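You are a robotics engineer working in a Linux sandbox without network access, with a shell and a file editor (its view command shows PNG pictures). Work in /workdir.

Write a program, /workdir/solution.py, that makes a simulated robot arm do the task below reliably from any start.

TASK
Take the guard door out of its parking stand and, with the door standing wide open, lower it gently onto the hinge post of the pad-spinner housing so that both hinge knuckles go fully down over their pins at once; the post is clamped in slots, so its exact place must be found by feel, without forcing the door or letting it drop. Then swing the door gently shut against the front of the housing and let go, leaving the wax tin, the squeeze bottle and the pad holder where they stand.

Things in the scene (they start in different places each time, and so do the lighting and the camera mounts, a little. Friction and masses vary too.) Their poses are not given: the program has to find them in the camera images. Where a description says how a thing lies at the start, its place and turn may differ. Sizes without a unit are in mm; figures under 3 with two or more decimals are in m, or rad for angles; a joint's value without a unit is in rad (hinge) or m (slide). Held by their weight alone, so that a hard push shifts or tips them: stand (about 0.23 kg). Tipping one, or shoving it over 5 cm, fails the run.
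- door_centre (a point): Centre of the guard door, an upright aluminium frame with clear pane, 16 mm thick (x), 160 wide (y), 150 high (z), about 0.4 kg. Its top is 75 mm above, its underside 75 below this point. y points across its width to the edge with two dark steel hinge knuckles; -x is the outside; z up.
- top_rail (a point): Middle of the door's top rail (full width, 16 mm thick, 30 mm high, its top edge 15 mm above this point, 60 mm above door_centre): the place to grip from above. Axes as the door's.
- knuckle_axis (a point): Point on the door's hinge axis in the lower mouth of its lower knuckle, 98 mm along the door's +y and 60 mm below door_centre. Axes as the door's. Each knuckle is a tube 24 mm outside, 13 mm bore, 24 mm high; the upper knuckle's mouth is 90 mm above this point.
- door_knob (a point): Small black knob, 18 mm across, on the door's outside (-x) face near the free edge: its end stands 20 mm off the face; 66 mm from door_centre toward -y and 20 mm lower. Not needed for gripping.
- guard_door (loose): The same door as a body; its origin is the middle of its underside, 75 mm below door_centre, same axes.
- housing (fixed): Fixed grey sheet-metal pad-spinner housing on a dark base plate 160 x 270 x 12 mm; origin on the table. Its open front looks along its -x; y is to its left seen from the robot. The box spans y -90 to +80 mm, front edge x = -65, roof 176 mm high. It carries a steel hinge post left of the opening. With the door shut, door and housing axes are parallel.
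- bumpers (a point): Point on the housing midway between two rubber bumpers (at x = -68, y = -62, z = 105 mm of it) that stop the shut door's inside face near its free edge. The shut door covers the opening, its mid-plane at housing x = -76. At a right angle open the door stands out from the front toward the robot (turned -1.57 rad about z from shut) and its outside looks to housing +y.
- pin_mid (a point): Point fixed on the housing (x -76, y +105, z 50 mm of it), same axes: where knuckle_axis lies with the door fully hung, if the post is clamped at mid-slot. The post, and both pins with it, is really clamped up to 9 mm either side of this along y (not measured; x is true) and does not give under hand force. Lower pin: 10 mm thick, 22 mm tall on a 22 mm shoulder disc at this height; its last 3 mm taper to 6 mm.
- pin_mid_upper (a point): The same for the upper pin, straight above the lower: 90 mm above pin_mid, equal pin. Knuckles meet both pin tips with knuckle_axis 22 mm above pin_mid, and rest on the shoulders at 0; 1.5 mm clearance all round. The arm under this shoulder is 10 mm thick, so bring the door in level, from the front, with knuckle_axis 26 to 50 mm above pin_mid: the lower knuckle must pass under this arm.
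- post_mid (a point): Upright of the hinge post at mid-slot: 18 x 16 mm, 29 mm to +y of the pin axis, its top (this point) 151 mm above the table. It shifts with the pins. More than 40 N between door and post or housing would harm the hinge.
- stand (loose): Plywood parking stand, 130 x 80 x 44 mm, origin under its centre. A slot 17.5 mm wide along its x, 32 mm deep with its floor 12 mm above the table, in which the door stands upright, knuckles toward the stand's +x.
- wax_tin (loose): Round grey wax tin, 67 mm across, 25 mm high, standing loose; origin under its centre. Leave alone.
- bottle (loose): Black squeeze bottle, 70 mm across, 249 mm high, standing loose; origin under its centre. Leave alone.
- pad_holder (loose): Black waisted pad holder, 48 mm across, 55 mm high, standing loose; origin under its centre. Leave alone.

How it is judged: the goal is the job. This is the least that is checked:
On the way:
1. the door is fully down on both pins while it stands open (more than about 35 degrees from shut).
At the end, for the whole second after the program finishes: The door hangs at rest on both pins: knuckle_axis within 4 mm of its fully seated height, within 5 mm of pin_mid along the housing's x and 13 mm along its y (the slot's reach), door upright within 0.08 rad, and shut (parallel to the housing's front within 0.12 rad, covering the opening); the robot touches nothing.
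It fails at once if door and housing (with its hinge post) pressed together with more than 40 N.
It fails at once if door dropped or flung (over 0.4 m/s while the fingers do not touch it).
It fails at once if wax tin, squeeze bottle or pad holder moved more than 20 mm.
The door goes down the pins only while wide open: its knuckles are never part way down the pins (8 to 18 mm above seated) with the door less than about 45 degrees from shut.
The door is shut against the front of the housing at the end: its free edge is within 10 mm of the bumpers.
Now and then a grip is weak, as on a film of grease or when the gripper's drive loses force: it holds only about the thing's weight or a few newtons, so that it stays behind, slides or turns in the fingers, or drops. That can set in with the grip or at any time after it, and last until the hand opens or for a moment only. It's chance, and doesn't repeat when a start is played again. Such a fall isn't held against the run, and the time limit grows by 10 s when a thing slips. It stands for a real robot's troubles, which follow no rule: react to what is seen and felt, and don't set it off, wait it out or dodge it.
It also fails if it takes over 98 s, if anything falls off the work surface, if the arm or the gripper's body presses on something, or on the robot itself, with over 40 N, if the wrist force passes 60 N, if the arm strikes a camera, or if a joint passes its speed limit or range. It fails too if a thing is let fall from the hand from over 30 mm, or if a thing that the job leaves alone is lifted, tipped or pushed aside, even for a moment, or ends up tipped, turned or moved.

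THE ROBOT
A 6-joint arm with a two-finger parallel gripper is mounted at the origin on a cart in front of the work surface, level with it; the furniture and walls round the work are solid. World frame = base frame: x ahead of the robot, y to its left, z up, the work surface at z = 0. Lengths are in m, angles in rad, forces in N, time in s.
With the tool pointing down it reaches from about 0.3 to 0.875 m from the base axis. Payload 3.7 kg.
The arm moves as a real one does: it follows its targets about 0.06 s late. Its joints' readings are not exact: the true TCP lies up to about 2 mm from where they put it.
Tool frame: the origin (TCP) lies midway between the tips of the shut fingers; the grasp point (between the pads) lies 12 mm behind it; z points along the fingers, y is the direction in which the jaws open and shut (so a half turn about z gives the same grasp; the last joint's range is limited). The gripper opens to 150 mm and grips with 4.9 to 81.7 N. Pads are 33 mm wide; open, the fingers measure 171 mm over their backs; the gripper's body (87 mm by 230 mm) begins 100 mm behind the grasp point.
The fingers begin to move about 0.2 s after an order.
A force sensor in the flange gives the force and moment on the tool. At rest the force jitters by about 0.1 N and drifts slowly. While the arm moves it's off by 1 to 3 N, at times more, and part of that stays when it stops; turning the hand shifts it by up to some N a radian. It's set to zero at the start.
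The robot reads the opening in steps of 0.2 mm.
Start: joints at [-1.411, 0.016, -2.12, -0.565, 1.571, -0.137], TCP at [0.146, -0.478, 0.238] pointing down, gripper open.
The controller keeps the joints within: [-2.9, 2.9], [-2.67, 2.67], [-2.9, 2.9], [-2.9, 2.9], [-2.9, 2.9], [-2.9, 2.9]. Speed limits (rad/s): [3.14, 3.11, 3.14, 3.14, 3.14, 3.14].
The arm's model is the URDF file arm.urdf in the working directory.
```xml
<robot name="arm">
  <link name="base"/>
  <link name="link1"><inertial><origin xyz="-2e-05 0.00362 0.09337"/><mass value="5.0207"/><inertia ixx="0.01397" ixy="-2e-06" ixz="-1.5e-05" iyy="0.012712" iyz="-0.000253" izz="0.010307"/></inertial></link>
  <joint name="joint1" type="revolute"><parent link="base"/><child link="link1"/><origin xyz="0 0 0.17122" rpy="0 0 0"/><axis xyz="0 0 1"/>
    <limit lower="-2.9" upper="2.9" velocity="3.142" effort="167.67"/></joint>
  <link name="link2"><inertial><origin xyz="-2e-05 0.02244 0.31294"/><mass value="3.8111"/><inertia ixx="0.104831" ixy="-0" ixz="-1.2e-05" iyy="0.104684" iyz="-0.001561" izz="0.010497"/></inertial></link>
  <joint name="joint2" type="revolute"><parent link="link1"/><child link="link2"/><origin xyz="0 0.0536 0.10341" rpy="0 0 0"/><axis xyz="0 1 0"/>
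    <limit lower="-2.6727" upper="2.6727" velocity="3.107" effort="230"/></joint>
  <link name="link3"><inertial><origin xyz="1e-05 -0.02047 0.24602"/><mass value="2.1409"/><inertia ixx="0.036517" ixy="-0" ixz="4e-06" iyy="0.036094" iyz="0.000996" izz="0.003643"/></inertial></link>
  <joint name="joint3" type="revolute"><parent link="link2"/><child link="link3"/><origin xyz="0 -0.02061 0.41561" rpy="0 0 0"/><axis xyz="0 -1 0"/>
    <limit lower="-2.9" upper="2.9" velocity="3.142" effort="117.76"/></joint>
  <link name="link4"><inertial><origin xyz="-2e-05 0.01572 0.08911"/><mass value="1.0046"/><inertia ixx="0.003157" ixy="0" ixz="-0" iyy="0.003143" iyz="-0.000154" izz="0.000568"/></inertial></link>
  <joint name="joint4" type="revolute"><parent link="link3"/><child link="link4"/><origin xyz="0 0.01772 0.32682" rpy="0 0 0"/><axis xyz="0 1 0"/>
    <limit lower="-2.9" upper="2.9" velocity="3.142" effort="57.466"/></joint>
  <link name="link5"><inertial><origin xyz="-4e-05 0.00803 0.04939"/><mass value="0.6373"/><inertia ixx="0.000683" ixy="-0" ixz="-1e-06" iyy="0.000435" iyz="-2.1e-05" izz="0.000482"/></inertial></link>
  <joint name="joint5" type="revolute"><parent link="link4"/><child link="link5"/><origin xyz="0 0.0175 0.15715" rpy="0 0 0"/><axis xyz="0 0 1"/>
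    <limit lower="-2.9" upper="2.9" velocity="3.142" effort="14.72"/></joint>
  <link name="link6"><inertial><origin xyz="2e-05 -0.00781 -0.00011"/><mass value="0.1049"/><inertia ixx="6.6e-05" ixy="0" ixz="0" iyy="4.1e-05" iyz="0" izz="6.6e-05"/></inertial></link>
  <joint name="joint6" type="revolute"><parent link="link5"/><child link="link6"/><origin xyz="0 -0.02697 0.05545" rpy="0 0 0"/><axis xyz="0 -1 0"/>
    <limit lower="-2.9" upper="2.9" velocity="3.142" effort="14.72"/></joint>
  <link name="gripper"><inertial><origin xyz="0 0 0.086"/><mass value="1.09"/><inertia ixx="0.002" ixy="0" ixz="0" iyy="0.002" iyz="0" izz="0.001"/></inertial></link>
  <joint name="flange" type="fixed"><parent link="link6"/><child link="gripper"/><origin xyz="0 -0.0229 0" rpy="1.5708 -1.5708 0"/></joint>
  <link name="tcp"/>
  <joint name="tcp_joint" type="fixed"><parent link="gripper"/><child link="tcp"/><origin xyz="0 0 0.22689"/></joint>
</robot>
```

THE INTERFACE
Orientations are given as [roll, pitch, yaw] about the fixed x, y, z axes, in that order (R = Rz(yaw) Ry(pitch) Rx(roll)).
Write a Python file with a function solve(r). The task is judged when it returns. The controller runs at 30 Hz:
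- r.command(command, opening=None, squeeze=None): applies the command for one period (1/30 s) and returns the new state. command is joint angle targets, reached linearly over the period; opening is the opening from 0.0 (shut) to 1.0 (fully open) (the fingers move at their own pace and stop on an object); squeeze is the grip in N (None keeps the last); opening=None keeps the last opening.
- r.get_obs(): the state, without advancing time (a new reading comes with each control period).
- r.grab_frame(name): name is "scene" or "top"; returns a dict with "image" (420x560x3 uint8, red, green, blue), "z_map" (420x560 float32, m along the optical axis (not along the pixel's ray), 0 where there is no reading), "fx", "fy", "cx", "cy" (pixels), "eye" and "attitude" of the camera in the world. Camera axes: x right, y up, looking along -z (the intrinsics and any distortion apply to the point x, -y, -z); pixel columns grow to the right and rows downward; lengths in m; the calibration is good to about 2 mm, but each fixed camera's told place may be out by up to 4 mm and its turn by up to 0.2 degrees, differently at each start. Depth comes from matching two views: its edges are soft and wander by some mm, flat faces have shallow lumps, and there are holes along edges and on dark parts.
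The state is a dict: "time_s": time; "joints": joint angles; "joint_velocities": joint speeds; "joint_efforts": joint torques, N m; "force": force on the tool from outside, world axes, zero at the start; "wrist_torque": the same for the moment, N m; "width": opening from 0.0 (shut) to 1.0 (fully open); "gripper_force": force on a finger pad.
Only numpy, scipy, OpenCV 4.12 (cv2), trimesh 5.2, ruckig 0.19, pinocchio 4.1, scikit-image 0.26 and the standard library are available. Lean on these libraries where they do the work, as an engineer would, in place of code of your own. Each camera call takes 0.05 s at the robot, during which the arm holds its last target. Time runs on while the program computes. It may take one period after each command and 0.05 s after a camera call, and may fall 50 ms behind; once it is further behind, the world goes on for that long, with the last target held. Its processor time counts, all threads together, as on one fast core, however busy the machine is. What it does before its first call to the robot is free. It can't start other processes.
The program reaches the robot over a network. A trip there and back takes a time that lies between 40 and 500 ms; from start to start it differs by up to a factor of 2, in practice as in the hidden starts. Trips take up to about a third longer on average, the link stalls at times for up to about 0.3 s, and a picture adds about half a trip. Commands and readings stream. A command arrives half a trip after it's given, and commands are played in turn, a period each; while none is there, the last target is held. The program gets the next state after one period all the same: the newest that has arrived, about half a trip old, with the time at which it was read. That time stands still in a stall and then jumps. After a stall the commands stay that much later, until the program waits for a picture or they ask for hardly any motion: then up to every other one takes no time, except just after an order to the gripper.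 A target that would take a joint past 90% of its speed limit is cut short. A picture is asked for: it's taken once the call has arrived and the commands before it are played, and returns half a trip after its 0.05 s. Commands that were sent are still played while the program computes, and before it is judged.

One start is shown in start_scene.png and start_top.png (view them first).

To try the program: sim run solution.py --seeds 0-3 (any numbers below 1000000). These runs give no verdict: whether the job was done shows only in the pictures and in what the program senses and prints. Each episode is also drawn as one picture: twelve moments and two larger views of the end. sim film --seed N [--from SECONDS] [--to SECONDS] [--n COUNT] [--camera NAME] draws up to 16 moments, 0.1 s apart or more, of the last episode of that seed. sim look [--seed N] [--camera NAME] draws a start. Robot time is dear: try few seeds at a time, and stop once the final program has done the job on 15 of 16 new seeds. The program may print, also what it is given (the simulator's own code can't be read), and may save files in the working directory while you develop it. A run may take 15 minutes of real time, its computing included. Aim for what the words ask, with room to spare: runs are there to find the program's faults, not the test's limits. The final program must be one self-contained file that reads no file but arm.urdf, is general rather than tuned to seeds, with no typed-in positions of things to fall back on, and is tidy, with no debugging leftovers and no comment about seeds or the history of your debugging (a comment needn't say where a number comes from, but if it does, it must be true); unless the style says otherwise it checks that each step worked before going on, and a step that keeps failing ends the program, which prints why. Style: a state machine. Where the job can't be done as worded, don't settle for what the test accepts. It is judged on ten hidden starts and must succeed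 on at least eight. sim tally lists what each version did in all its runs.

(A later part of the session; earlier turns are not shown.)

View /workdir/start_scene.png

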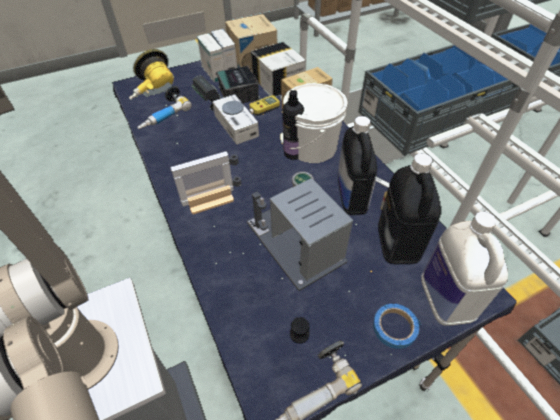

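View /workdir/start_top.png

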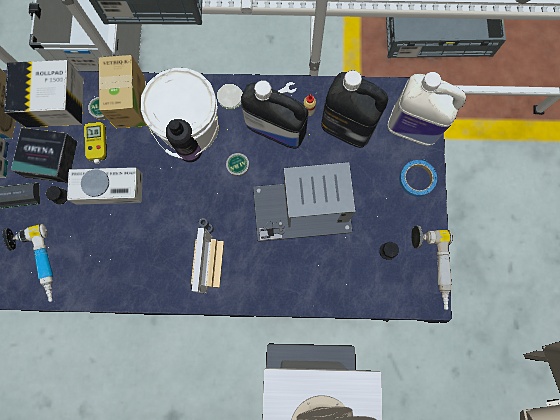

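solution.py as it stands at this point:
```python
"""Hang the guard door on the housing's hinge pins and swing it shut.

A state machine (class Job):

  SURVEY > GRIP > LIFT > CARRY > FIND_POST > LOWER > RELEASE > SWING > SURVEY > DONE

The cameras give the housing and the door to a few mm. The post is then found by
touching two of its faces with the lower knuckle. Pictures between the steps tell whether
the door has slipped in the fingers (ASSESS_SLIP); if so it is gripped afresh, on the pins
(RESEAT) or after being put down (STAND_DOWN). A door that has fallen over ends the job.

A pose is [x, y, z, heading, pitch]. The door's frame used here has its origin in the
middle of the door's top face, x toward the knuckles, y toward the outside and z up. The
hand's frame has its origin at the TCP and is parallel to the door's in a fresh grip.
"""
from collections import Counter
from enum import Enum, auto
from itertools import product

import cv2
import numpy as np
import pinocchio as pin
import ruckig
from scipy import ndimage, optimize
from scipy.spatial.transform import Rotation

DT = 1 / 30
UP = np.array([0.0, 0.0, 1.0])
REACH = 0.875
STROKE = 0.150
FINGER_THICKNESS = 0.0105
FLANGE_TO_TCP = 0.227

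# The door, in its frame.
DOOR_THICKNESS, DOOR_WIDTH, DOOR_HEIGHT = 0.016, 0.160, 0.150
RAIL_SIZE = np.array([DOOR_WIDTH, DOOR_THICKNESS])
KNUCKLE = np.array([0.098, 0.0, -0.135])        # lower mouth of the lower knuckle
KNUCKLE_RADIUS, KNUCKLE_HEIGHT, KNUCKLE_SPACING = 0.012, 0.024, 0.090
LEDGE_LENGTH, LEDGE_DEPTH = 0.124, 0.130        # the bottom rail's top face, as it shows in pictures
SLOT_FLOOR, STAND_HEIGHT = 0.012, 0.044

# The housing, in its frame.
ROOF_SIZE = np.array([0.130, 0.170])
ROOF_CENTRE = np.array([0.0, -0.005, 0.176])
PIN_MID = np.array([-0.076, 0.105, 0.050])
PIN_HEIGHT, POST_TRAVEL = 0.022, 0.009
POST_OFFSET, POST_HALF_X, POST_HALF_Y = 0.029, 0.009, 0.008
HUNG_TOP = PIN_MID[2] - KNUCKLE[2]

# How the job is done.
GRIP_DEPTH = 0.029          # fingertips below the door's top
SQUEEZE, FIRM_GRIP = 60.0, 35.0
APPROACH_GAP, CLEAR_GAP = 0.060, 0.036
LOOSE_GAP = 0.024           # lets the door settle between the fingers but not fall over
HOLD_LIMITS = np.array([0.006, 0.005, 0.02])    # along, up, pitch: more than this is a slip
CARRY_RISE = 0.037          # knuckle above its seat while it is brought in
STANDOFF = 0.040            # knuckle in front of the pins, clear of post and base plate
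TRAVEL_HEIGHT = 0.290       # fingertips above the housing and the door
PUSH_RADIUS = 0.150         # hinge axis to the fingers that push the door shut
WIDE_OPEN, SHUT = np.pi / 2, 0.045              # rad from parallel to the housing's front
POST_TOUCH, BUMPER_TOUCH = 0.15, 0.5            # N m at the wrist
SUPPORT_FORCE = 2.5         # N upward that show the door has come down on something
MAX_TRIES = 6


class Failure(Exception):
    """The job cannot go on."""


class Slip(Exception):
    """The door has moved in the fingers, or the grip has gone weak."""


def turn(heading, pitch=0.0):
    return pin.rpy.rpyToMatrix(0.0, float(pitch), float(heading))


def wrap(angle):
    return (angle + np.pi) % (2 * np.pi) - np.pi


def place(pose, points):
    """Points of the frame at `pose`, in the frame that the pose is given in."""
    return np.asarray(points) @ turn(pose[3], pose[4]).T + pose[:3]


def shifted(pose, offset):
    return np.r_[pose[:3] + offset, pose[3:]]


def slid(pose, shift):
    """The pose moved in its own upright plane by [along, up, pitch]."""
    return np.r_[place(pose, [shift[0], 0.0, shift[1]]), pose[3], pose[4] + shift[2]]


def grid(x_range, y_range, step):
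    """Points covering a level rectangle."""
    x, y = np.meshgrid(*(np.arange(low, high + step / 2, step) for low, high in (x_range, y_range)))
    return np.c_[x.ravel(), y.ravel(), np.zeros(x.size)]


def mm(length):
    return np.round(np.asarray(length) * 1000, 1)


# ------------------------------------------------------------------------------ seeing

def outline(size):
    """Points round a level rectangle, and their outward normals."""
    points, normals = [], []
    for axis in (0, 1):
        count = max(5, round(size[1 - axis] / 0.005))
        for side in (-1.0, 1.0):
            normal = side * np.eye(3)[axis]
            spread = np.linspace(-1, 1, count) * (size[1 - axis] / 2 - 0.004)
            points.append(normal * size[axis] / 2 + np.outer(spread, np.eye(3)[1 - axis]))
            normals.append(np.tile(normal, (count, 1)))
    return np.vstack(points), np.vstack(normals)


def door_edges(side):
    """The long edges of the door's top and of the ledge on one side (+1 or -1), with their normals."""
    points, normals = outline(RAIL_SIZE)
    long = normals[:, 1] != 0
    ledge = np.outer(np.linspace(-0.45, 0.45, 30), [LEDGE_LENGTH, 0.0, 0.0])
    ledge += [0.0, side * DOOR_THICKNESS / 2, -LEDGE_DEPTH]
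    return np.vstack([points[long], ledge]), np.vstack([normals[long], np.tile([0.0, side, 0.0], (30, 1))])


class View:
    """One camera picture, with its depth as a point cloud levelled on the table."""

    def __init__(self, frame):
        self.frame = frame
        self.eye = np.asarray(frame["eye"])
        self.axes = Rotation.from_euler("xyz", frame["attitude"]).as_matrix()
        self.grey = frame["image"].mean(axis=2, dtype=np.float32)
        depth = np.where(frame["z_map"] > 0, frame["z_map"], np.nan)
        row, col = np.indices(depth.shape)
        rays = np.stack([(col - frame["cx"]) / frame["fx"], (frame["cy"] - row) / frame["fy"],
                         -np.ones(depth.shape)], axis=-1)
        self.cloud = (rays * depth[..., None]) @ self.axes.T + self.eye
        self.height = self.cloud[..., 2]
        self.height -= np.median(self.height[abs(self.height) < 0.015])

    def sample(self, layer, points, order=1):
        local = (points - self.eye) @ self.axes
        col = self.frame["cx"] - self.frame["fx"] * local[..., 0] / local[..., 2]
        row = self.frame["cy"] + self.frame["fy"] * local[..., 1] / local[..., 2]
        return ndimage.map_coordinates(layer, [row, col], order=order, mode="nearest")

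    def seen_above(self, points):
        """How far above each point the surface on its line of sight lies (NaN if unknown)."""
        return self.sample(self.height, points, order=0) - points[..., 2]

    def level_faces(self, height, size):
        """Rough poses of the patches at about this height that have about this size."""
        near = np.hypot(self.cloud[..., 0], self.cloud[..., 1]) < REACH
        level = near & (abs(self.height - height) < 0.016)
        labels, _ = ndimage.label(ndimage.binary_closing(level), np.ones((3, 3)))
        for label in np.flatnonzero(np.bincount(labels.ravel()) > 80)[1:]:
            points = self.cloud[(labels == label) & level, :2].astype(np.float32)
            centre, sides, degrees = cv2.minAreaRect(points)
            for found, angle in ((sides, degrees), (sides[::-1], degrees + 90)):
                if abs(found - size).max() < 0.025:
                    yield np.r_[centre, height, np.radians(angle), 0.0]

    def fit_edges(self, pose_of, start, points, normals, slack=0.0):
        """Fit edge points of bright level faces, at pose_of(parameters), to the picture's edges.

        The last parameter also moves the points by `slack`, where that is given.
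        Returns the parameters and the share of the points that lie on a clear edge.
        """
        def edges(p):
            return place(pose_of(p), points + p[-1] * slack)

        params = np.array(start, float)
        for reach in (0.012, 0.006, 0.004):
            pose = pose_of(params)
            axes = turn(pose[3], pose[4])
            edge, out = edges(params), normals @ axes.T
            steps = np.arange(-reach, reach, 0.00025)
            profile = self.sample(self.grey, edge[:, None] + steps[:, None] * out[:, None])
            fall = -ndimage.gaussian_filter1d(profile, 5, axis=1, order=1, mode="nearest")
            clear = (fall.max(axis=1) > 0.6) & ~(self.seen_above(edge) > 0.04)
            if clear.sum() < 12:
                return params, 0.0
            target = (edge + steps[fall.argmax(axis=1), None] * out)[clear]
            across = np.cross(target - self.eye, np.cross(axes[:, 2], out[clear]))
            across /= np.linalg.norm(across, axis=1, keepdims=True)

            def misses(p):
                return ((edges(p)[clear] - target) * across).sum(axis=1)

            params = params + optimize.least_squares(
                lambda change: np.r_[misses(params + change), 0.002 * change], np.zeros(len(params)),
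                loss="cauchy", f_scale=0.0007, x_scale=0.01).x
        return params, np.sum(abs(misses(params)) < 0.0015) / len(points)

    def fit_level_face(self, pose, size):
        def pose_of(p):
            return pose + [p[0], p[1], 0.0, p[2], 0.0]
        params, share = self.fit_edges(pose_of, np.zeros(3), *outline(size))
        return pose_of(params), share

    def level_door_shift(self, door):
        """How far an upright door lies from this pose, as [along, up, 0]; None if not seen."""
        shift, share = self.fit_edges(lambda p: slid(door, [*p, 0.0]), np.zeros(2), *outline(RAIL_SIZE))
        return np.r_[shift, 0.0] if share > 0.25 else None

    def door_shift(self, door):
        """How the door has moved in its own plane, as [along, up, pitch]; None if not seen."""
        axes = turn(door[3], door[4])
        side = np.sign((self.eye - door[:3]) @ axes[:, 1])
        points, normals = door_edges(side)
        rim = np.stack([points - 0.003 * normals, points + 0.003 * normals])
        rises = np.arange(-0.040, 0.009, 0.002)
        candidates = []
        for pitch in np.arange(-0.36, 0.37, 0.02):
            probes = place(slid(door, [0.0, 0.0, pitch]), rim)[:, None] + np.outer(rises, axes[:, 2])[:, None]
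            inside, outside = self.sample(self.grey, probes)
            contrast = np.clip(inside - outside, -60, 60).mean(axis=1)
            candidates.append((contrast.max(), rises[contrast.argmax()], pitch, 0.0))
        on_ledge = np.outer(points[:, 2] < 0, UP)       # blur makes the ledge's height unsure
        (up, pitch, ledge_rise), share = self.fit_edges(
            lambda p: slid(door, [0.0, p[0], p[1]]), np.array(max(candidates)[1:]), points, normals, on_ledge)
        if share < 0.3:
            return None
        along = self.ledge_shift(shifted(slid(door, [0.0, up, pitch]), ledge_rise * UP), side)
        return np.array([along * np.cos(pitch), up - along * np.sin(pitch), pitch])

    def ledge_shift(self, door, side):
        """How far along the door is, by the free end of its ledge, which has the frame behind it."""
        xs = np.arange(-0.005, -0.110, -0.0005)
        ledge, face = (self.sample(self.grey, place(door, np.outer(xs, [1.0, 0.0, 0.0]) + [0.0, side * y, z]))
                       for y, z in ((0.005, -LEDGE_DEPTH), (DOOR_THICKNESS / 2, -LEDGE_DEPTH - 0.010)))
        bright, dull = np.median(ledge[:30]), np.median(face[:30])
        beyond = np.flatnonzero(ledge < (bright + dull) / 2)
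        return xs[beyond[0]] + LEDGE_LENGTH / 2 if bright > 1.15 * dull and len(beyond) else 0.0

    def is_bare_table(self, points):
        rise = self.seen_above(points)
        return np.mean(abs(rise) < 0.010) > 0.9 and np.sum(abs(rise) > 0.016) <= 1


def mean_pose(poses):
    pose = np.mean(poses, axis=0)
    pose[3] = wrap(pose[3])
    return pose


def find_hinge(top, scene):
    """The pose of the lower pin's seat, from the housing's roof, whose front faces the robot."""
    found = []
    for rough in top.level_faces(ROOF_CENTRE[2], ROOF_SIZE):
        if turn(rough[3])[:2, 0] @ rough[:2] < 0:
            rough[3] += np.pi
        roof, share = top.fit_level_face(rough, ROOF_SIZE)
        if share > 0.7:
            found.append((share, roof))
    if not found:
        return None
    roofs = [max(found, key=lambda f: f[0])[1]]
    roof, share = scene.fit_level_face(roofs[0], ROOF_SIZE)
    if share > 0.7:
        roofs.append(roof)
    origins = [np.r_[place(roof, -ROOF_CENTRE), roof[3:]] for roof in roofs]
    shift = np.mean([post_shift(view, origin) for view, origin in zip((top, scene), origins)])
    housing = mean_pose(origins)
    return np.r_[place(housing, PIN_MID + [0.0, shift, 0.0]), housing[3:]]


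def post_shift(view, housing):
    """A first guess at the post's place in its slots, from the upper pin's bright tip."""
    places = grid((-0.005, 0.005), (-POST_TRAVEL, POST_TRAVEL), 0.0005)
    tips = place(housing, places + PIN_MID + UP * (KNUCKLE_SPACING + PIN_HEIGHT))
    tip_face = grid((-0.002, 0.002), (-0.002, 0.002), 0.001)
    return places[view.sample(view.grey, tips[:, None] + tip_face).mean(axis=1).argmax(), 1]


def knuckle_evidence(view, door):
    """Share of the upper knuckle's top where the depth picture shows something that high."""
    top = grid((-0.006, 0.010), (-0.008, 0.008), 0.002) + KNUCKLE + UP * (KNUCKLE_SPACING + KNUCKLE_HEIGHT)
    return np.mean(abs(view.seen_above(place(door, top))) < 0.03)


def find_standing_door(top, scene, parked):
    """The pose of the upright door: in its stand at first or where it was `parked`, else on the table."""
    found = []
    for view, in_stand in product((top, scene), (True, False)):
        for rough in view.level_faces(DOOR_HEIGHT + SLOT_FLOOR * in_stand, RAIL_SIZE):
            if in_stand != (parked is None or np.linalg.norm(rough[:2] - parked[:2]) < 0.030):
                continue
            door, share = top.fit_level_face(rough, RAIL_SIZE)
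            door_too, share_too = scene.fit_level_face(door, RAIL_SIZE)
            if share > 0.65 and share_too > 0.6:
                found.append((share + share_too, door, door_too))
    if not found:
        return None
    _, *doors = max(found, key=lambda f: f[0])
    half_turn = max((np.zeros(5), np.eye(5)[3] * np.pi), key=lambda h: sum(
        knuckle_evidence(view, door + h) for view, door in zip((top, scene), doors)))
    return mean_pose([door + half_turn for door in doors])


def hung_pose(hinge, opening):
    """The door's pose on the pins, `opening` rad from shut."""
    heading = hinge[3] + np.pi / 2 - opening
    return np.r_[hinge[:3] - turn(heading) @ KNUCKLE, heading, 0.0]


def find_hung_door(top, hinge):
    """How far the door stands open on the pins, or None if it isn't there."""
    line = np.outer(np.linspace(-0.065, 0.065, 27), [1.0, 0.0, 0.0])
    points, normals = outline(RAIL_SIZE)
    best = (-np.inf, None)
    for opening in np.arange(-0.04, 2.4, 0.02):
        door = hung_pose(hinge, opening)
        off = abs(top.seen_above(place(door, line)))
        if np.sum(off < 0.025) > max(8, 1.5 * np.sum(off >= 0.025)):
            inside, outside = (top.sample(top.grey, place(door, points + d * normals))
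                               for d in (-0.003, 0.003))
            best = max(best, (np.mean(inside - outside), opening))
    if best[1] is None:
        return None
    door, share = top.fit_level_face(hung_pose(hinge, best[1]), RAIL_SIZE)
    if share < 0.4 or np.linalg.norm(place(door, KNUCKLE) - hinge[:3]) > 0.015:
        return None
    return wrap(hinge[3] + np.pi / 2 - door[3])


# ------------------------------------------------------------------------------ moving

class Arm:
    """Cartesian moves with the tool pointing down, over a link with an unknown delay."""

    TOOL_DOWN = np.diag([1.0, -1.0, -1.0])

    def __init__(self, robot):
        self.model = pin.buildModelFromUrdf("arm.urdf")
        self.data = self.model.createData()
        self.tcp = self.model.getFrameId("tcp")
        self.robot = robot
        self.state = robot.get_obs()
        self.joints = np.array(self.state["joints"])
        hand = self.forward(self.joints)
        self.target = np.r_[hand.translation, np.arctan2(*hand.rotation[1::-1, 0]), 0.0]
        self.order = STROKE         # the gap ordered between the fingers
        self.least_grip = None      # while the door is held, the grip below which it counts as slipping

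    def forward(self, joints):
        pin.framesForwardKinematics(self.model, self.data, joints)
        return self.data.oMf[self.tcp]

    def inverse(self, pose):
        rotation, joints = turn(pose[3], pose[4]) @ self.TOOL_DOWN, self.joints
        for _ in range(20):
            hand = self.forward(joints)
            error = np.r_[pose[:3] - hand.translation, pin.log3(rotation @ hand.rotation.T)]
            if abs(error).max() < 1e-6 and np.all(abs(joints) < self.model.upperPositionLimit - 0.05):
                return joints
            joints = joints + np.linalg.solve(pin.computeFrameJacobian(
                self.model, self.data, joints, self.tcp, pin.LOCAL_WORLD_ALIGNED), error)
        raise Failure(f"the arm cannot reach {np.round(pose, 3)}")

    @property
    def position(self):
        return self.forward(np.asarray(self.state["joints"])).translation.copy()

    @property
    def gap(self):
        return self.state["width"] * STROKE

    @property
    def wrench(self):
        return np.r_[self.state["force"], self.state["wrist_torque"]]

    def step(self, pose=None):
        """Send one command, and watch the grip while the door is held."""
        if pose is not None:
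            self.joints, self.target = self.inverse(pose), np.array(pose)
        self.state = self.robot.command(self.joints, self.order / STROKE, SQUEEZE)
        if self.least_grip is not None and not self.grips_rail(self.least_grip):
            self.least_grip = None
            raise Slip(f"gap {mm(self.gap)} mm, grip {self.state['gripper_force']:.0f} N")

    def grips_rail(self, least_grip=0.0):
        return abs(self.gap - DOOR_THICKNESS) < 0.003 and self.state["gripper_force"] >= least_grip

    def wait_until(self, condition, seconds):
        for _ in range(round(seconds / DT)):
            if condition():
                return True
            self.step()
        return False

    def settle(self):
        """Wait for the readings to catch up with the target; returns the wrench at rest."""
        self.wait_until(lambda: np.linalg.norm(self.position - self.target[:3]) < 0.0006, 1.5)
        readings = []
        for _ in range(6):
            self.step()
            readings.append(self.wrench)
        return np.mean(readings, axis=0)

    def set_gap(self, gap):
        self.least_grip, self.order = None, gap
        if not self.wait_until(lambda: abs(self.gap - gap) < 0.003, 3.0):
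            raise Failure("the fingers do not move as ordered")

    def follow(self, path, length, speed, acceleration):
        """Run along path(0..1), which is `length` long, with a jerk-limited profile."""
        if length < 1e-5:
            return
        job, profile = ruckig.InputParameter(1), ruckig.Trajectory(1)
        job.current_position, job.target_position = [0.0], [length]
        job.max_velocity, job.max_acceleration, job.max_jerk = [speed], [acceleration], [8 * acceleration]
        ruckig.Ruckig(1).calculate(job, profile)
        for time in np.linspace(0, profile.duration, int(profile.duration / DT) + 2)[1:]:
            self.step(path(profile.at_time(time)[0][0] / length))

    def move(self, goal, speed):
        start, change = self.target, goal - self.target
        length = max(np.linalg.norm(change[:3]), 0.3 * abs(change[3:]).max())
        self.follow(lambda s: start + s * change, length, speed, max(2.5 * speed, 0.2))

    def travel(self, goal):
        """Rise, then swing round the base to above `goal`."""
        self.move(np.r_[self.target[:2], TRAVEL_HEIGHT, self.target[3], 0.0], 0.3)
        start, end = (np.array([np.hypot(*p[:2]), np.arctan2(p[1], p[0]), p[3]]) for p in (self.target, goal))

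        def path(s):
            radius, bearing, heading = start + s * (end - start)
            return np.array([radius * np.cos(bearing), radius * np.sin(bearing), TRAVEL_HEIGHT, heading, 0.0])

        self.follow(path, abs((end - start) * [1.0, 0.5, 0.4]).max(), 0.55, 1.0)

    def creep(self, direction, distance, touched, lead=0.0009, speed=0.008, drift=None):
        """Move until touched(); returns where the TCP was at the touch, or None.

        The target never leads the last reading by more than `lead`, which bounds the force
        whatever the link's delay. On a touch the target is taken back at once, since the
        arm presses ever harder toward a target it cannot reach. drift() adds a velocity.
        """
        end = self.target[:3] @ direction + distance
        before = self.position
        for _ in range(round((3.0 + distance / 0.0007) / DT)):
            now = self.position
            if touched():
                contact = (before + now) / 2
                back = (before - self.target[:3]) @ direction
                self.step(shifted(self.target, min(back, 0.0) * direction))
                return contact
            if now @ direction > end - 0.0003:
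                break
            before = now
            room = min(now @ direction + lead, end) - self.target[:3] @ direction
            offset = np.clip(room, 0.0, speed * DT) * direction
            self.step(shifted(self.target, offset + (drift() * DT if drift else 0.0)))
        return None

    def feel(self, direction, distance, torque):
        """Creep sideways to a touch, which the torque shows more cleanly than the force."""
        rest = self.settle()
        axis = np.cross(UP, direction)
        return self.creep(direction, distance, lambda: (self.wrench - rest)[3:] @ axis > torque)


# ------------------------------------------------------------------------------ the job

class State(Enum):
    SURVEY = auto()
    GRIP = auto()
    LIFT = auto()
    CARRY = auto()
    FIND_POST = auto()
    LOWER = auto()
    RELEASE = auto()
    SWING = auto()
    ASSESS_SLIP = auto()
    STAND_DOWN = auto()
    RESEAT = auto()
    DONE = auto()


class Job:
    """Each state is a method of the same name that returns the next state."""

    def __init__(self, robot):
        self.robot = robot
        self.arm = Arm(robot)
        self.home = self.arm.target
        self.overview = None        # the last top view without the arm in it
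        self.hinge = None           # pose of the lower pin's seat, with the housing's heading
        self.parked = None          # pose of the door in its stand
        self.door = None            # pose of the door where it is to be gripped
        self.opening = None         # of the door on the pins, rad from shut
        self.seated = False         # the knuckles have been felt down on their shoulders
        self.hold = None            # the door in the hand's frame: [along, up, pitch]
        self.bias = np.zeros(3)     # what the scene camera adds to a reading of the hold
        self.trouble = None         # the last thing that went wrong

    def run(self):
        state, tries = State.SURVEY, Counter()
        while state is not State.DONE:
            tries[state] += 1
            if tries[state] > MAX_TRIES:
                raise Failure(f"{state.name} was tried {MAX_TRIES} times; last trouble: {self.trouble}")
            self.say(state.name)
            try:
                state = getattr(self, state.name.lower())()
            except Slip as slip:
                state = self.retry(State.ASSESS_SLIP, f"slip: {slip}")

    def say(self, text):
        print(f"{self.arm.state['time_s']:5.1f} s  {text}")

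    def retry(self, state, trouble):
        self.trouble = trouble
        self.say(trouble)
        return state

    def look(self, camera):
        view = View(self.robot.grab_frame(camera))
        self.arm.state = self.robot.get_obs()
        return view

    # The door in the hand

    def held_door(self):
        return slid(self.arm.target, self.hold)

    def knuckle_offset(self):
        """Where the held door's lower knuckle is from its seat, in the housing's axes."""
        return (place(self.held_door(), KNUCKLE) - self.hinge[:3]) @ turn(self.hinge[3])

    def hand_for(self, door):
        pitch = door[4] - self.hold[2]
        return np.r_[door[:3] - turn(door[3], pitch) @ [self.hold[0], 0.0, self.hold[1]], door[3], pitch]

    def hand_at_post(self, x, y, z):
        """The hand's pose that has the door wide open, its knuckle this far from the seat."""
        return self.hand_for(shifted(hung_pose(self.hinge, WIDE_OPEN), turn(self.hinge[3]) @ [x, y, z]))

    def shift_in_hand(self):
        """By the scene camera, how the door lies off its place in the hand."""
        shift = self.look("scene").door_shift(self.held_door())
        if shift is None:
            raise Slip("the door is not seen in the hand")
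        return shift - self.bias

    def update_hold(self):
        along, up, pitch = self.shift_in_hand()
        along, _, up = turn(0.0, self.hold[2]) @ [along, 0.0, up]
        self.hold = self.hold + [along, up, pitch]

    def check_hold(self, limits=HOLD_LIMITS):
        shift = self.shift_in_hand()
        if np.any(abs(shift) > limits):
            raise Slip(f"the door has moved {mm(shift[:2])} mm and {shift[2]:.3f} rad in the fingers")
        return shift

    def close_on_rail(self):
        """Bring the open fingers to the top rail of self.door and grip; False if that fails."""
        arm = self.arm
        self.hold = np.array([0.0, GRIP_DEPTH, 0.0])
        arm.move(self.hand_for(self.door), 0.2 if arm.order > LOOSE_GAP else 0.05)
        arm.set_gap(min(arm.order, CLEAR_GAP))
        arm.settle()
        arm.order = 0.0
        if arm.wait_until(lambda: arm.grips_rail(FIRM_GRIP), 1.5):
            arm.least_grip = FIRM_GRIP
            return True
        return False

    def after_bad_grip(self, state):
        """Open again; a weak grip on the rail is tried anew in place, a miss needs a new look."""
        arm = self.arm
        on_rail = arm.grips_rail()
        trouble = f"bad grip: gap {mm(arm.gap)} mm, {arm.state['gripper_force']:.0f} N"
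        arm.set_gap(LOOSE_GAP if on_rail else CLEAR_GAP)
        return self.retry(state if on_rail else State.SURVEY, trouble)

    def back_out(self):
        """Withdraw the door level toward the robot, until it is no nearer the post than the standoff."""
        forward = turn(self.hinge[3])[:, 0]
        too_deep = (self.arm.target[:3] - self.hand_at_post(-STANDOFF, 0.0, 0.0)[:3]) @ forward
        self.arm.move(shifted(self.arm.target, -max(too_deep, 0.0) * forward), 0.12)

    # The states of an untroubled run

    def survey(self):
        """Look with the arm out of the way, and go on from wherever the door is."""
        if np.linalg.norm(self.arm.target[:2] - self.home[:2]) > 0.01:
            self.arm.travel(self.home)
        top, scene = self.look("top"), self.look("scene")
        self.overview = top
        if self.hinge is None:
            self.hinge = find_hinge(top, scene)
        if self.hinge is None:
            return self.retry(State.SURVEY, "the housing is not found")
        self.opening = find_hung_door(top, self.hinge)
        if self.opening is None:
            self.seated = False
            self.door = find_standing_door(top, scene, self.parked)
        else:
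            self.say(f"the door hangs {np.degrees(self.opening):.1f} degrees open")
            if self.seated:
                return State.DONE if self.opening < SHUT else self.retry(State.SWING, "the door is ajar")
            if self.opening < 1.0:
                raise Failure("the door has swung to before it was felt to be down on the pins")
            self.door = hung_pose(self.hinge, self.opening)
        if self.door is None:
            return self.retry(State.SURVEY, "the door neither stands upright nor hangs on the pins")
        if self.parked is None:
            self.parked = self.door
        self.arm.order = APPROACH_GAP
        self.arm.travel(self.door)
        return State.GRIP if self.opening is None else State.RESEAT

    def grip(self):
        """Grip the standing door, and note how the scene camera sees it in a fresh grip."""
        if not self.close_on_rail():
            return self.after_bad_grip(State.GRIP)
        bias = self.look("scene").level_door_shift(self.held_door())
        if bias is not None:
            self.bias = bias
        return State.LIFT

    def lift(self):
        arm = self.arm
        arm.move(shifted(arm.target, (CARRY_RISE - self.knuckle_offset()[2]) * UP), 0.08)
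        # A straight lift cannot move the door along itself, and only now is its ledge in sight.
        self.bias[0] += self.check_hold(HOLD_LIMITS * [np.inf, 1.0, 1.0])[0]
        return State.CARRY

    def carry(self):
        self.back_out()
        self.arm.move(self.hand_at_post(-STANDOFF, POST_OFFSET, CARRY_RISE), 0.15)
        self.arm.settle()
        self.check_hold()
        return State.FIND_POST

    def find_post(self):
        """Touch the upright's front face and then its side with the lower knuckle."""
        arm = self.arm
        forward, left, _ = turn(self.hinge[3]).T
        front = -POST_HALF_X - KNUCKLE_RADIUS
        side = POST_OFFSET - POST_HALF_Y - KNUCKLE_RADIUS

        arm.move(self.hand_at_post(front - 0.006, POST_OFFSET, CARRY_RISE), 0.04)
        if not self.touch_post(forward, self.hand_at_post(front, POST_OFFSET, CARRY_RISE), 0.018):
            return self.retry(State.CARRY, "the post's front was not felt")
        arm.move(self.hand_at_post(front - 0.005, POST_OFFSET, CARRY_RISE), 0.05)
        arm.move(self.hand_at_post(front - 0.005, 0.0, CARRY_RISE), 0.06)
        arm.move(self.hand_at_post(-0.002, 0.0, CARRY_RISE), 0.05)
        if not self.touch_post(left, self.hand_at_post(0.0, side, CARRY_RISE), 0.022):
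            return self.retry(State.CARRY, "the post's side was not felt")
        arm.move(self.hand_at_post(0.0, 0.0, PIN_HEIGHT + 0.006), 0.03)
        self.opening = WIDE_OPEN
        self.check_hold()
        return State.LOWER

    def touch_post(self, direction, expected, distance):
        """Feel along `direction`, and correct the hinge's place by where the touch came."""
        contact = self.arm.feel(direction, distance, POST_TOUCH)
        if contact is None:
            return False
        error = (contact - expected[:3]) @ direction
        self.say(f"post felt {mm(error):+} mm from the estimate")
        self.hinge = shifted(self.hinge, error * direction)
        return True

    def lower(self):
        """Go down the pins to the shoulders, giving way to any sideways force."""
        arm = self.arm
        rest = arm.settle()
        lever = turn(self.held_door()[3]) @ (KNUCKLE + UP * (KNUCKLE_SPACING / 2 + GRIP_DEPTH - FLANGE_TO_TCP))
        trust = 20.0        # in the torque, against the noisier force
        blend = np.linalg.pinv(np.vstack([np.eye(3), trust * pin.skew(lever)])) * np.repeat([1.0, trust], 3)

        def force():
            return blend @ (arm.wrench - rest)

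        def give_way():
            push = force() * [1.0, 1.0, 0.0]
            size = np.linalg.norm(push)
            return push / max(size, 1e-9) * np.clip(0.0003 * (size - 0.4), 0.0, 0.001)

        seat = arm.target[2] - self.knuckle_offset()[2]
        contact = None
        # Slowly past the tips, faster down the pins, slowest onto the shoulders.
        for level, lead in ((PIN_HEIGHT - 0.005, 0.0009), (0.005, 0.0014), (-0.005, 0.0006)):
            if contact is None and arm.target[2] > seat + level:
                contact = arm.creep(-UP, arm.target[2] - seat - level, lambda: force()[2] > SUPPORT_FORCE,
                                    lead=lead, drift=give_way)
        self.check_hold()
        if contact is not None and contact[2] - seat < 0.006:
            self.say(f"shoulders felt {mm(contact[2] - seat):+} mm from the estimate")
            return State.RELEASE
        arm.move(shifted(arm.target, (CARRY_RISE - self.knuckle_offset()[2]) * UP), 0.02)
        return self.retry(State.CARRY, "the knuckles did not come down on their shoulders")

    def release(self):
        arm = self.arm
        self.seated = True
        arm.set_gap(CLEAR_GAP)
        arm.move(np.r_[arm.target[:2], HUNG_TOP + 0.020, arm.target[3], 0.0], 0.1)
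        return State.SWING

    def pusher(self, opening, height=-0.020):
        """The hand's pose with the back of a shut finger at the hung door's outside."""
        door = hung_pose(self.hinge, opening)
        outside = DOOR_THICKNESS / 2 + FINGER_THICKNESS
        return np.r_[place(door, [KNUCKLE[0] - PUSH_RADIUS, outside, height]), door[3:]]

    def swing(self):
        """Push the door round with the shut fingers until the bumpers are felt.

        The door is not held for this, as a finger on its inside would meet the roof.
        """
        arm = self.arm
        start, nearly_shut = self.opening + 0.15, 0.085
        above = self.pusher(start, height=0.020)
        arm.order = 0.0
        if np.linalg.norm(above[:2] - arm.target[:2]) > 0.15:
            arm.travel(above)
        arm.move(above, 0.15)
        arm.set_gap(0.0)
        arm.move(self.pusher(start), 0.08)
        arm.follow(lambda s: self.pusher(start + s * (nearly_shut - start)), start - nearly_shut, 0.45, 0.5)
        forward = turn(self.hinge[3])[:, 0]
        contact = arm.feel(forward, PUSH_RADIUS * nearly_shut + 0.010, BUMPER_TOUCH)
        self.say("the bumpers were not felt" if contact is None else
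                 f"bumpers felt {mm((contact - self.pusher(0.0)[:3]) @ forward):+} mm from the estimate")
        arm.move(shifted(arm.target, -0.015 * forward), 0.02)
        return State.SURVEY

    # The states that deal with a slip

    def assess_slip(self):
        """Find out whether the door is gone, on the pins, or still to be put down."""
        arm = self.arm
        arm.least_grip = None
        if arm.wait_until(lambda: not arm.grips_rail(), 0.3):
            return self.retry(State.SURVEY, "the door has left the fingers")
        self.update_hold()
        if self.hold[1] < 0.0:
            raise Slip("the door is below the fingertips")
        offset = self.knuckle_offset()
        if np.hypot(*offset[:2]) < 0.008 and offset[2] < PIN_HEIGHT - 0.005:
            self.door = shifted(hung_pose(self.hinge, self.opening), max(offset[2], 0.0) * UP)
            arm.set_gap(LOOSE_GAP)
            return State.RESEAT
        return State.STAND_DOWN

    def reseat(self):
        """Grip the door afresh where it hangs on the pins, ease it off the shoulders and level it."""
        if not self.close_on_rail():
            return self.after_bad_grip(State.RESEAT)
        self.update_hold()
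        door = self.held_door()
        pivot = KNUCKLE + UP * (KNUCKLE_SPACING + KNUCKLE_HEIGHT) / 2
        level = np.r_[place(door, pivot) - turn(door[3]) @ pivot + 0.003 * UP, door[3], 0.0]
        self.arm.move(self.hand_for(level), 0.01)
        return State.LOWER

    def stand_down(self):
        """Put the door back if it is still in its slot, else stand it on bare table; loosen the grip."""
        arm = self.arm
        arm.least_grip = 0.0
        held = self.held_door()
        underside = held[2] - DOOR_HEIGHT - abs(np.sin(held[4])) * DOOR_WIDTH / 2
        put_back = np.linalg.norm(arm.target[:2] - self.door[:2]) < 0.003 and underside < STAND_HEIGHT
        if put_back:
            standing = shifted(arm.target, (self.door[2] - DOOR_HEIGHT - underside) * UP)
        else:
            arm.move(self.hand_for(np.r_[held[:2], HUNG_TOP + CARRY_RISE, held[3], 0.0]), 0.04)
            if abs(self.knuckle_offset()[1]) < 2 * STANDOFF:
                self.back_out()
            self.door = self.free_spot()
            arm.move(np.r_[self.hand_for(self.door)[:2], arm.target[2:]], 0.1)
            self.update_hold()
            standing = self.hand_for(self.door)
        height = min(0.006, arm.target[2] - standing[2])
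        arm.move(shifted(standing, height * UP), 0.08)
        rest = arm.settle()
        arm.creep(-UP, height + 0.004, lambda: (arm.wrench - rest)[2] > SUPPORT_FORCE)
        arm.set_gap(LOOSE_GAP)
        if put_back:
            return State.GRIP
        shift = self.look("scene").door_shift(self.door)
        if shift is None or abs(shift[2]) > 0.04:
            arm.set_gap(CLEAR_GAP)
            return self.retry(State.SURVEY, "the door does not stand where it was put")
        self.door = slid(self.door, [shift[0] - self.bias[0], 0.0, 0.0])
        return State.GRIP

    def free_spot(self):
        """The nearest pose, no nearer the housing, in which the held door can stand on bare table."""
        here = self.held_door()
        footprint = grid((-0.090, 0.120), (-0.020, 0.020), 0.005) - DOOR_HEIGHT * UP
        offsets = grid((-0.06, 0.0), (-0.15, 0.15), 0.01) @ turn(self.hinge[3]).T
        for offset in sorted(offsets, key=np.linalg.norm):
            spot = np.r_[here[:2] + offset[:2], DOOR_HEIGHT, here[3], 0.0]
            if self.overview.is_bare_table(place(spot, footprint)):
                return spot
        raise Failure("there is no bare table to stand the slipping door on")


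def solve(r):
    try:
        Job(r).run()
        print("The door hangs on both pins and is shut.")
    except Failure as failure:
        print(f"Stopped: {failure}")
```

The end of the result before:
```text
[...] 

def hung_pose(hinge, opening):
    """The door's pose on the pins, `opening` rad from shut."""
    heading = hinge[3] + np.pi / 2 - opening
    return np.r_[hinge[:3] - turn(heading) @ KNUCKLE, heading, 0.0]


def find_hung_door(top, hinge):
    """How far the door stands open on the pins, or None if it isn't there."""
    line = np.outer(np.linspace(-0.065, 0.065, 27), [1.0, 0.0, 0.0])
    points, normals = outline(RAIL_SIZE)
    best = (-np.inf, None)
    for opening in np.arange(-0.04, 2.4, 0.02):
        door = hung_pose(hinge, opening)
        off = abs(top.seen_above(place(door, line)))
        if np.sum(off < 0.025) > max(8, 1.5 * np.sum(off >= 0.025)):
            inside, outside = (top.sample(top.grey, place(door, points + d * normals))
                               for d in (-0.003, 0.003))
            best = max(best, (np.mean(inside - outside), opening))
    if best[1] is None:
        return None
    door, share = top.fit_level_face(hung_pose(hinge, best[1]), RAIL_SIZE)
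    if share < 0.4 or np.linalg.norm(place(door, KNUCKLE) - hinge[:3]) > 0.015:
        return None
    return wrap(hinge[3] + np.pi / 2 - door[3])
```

```bash
cd /workdir; python - <<'E'
exec(open('dev/ed.py').read())
rep('''            if share > 0.65 and share_too > 0.6:
''','''            agree = np.linalg.norm(door - door_too * 1.0, ord=np.inf) < 0.03
            if share > 0.65 and share_too > 0.6 and agree and top.shows_rail(door):
''')
rep('''            agree = np.linalg.norm(door - door_too * 1.0, ord=np.inf) < 0.03
''','''            agree = np.all(abs(door - door_too)[[0, 1, 3]] < [0.015, 0.015, 0.04])
''')
rep('''    def is_bare_table''','''    def shows_rail(self, door):
        """Whether the depth picture, holes aside, has the door's top where this pose puts it."""
        off = abs(self.seen_above(place(door, grid((-0.065, 0.065), (0.0, 0.0), 0.005))))
        return np.sum(off < 0.022) > max(8, 1.5 * np.sum(off >= 0.022))

    def is_bare_table''')
rep('''    line = np.outer(np.linspace(-0.065, 0.065, 27), [1.0, 0.0, 0.0])
''','')
rep('''        off = abs(top.seen_above(place(door, line)))
        if np.sum(off < 0.025) > max(8, 1.5 * np.sum(off >= 0.025)):''','''        if top.shows_rail(door):''')
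save()
E
OMP_NUM_THREADS=1 python - <<'E'
import sys;sys.path[:0]=['/workdir']
from solution import *
import pickle,glob,time
np.set_printoptions(precision=4,suppress=True,linewidth=200)
for p in sorted(glob.glob('/workdir/data/[ri]_*.pkl')):
    l,fr,m=pickle.load(open(p,'rb'));parked=None;h=None;out=[]
    for i,f in enumerate(fr):
      if f['name']=='top':
        t=time.time();a,b=View(f),View(fr[i+1])
        if h is None:h=find_hinge(a,b)
        o=find_hung_door(a,h);d=find_standing_door(a,b,parked)
        if parked is None: parked=d
        out.append((o is not None,d is not None))
    print(p[-11:],out)
E
sim run solution.py --seeds 100-107
```

```text
i_31501.pkl [(False, True), (False, True), (False, True), (False, True), (False, True), (True, False)]
i_32379.pkl [(False, True), (True, False)]
i_34200.pkl [(False, True), (False, True), (True, False)]
i_34225.pkl [(False, True), (False, False), (False, False), (False, False), (False, False), (False, False)]
r_31057.pkl [(False, True)]
r_31501.pkl [(False, True), (True, False)]
r_31530.pkl [(False, True), (True, False)]
r_32379.pkl [(False, True), (True, False)]
r_32530.pkl [(False, True), (True, False)]
r_33853.pkl [(False, True), (True, False)]
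r_34078.pkl [(False, True), (True, False)]
r_34200.pkl [(False, True), (True, False)]
r_34225.pkl [(False, True), (True, False)]
seed 100: ran (52.81 s, 0.15 s of it while the program computed)
  peaks (forces smoothed over 0.04 s; joint_speed as a share of its limit): {'wrist_N': 11.93, 'joint_speed': 0.37}
  printed:
      0.0 s  SURVEY
      3.6 s  GRIP
      6.6 s  LIFT
      6.6 s  slip: gap 15.8 mm, grip 29 N
      6.6 s  ASSESS_SLIP
      7.2 s  STAND_DOWN
      8.6 s  GRIP
      9.8 s  LIFT
     11.4 s  CARRY
     14.7 s  FIND_POST
     18.0 s  post felt +0.6 mm from the estimate
     24.6 s  post felt +3.7 mm from the estimate
     25.7 s  LOWER
     34.5 s  shoulders felt +0.0 mm from the estimate
     34.5 s  RELEASE
     36.1 s  SWING
     46.3 s  bumpers felt -3.1 mm from the estimate
     47.3 s  SURVEY
     51.4 s  the door hangs 1.5 degrees open
    The door hangs on both pins and is shut.
seed 101: ran (54.2 s, 0.16 s of it while the program computed)
  peaks (forces smoothed over 0.04 s; joint_speed as a share of its limit): {'wrist_N': 12.17, 'joint_speed': 0.36}
  printed:
      0.0 s  SURVEY
      4.0 s  GRIP
      7.2 s  LIFT
      8.8 s  CARRY
     12.0 s  FIND_POST
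     15.9 s  post felt +1.1 mm from the estimate
     22.1 s  post felt +0.6 mm from the estimate
     23.1 s  LOWER
     34.2 s  shoulders felt +0.0 mm from the estimate
     34.2 s  RELEASE
     35.8 s  SWING
     47.3 s  bumpers felt -0.9 mm from the estimate
     48.4 s  SURVEY
     52.8 s  the door hangs 0.8 degrees open
    The door hangs on both pins and is shut.
seed 102: ran (47.28 s, 0.14 s of it while the program computed)
  peaks (forces smoothed over 0.04 s; joint_speed as a share of its limit): {'wrist_N': 11.66, 'joint_speed': 0.35}
  printed:
      0.0 s  SURVEY
      3.7 s  GRIP
      6.8 s  LIFT
      8.6 s  CARRY
     12.4 s  FIND_POST
     15.5 s  post felt +1.0 mm from the estimate
     20.7 s  post felt -0.2 mm from the estimate
     21.7 s  LOWER
     29.5 s  shoulders felt +0.0 mm from the estimate
     29.5 s  RELEASE
     31.1 s  SWING
     40.8 s  bumpers felt -3.7 mm from the estimate
     41.8 s  SURVEY
     45.9 s  the door hangs 1.1 degrees open
    The door hangs on both pins and is shut.
seed 103: ran (57.74 s, 0.19 s of it while the program computed)
  peaks (forces smoothed over 0.04 s; joint_speed as a share of its limit): {'wrist_N': 10.87, 'joint_speed': 0.35}
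  printed:
      0.0 s  SURVEY
      4.0 s  GRIP
      7.3 s  LIFT
      9.0 s  CARRY
     12.3 s  FIND_POST
     16.6 s  post felt +1.3 mm from the estimate
     23.4 s  post felt +0.4 mm from the estimate
     24.6 s  LOWER
     36.5 s  shoulders felt +0.1 mm from the estimate
     36.5 s  RELEASE
     38.2 s  SWING
     50.7 s  bumpers felt -0.5 mm from the estimate
     51.7 s  SURVEY
     56.3 s  the door hangs 1.2 degrees open
    The door hangs on both pins and is shut.
seed 104: ran (48.98 s, 0.16 s of it while the program computed)
  peaks (forces smoothed over 0.04 s; joint_speed as a share of its limit): {'wrist_N': 12.79, 'joint_speed': 0.35}
  printed:
      0.0 s  SURVEY
      3.8 s  GRIP
      6.8 s  LIFT
      8.5 s  CARRY
     10.6 s  FIND_POST
     13.4 s  post felt -0.2 mm from the estimate
     19.7 s  post felt +2.7 mm from the estimate
     20.7 s  LOWER
     29.3 s  shoulders felt -0.2 mm from the estimate
     29.3 s  RELEASE
     30.9 s  SWING
     42.4 s  bumpers felt +2.2 mm from the estimate
     43.5 s  SURVEY
     47.6 s  the door hangs 1.1 degrees open
    The door hangs on both pins and is shut.
seed 105: ran (73.99 s, 0.21 s of it while the program computed)
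  peaks (forces smoothed over 0.04 s; joint_speed as a share of its limit): {'wrist_N': 9.85, 'joint_speed': 0.36}
  printed:
      0.0 s  SURVEY
      4.0 s  GRIP
      7.1 s  LIFT
      8.7 s  CARRY
     11.4 s  FIND_POST
     15.4 s  post felt +1.7 mm from the estimate
     20.8 s  post felt -1.6 mm from the estimate
     22.0 s  slip: the door has moved [ 7.5 -0.9] mm and 0.002 rad in the fingers
     22.0 s  ASSESS_SLIP
     22.6 s  STAND_DOWN
     29.6 s  GRIP
     31.4 s  LIFT
     33.2 s  CARRY
     34.6 s  FIND_POST
     40.3 s  post felt +7.4 mm from the estimate
     46.3 s  post felt -0.9 mm from the estimate
     47.4 s  LOWER
     57.6 s  shoulders felt -0.2 mm from the estimate
     57.6 s  RELEASE
     59.2 s  SWING
     67.2 s  bumpers felt -11.1 mm from the estimate
     68.1 s  SURVEY
     72.6 s  the door hangs 1.9 degrees open
    The door hangs on both pins and is shut.
seed 106: ran (56.28 s, 0.14 s of it while the program computed)
  peaks (forces smoothed over 0.04 s; joint_speed as a share of its limit): {'wrist_N': 12.16, 'joint_speed': 0.37}
  printed:
      0.0 s  SURVEY
      4.1 s  GRIP
      7.3 s  LIFT
      9.1 s  CARRY
     12.7 s  FIND_POST
     15.7 s  post felt -1.1 mm from the estimate
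     22.9 s  post felt +3.0 mm from the estimate
     23.9 s  LOWER
     34.8 s  shoulders felt +0.1 mm from the estimate
     34.8 s  RELEASE
     36.4 s  SWING
     49.4 s  bumpers felt +2.6 mm from the estimate
     50.4 s  SURVEY
     54.8 s  the door hangs 1.1 degrees open
    The door hangs on both pins and is shut.
seed 107: stopped at 39.41 s: the force at the wrist passed 60 N (39.41 s, 0.17 s of it while the program computed)
  peaks (forces smoothed over 0.04 s; joint_speed as a share of its limit): {'wrist_N': 65.54, 'joint_speed': 0.35}
  printed:
      0.0 s  SURVEY
      3.6 s  GRIP
      6.7 s  LIFT
      8.3 s  CARRY
     12.1 s  FIND_POST
     16.2 s  post felt +4.1 mm from the estimate
     22.3 s  post felt +2.6 mm from the estimate
     23.3 s  LOWER
     31.7 s  shoulders felt +0.3 mm from the estimate
     31.7 s  RELEASE
     33.4 s  SWING
seed 100 drawn, picture: /workdir/pics/film_32_100.png
seed 101 drawn, picture: /workdir/pics/film_32_101.png
seed 102 drawn, picture: /workdir/pics/film_32_102.png
seed 103 drawn, picture: /workdir/pics/film_32_103.png
seed 104 drawn, picture: /workdir/pics/film_32_104.png
seed 105 drawn, picture: /workdir/pics/film_32_105.png
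seed 106 drawn, picture: /workdir/pics/film_32_106.png
seed 107 drawn, picture: /workdir/pics/film_32_107.png
8 run
```

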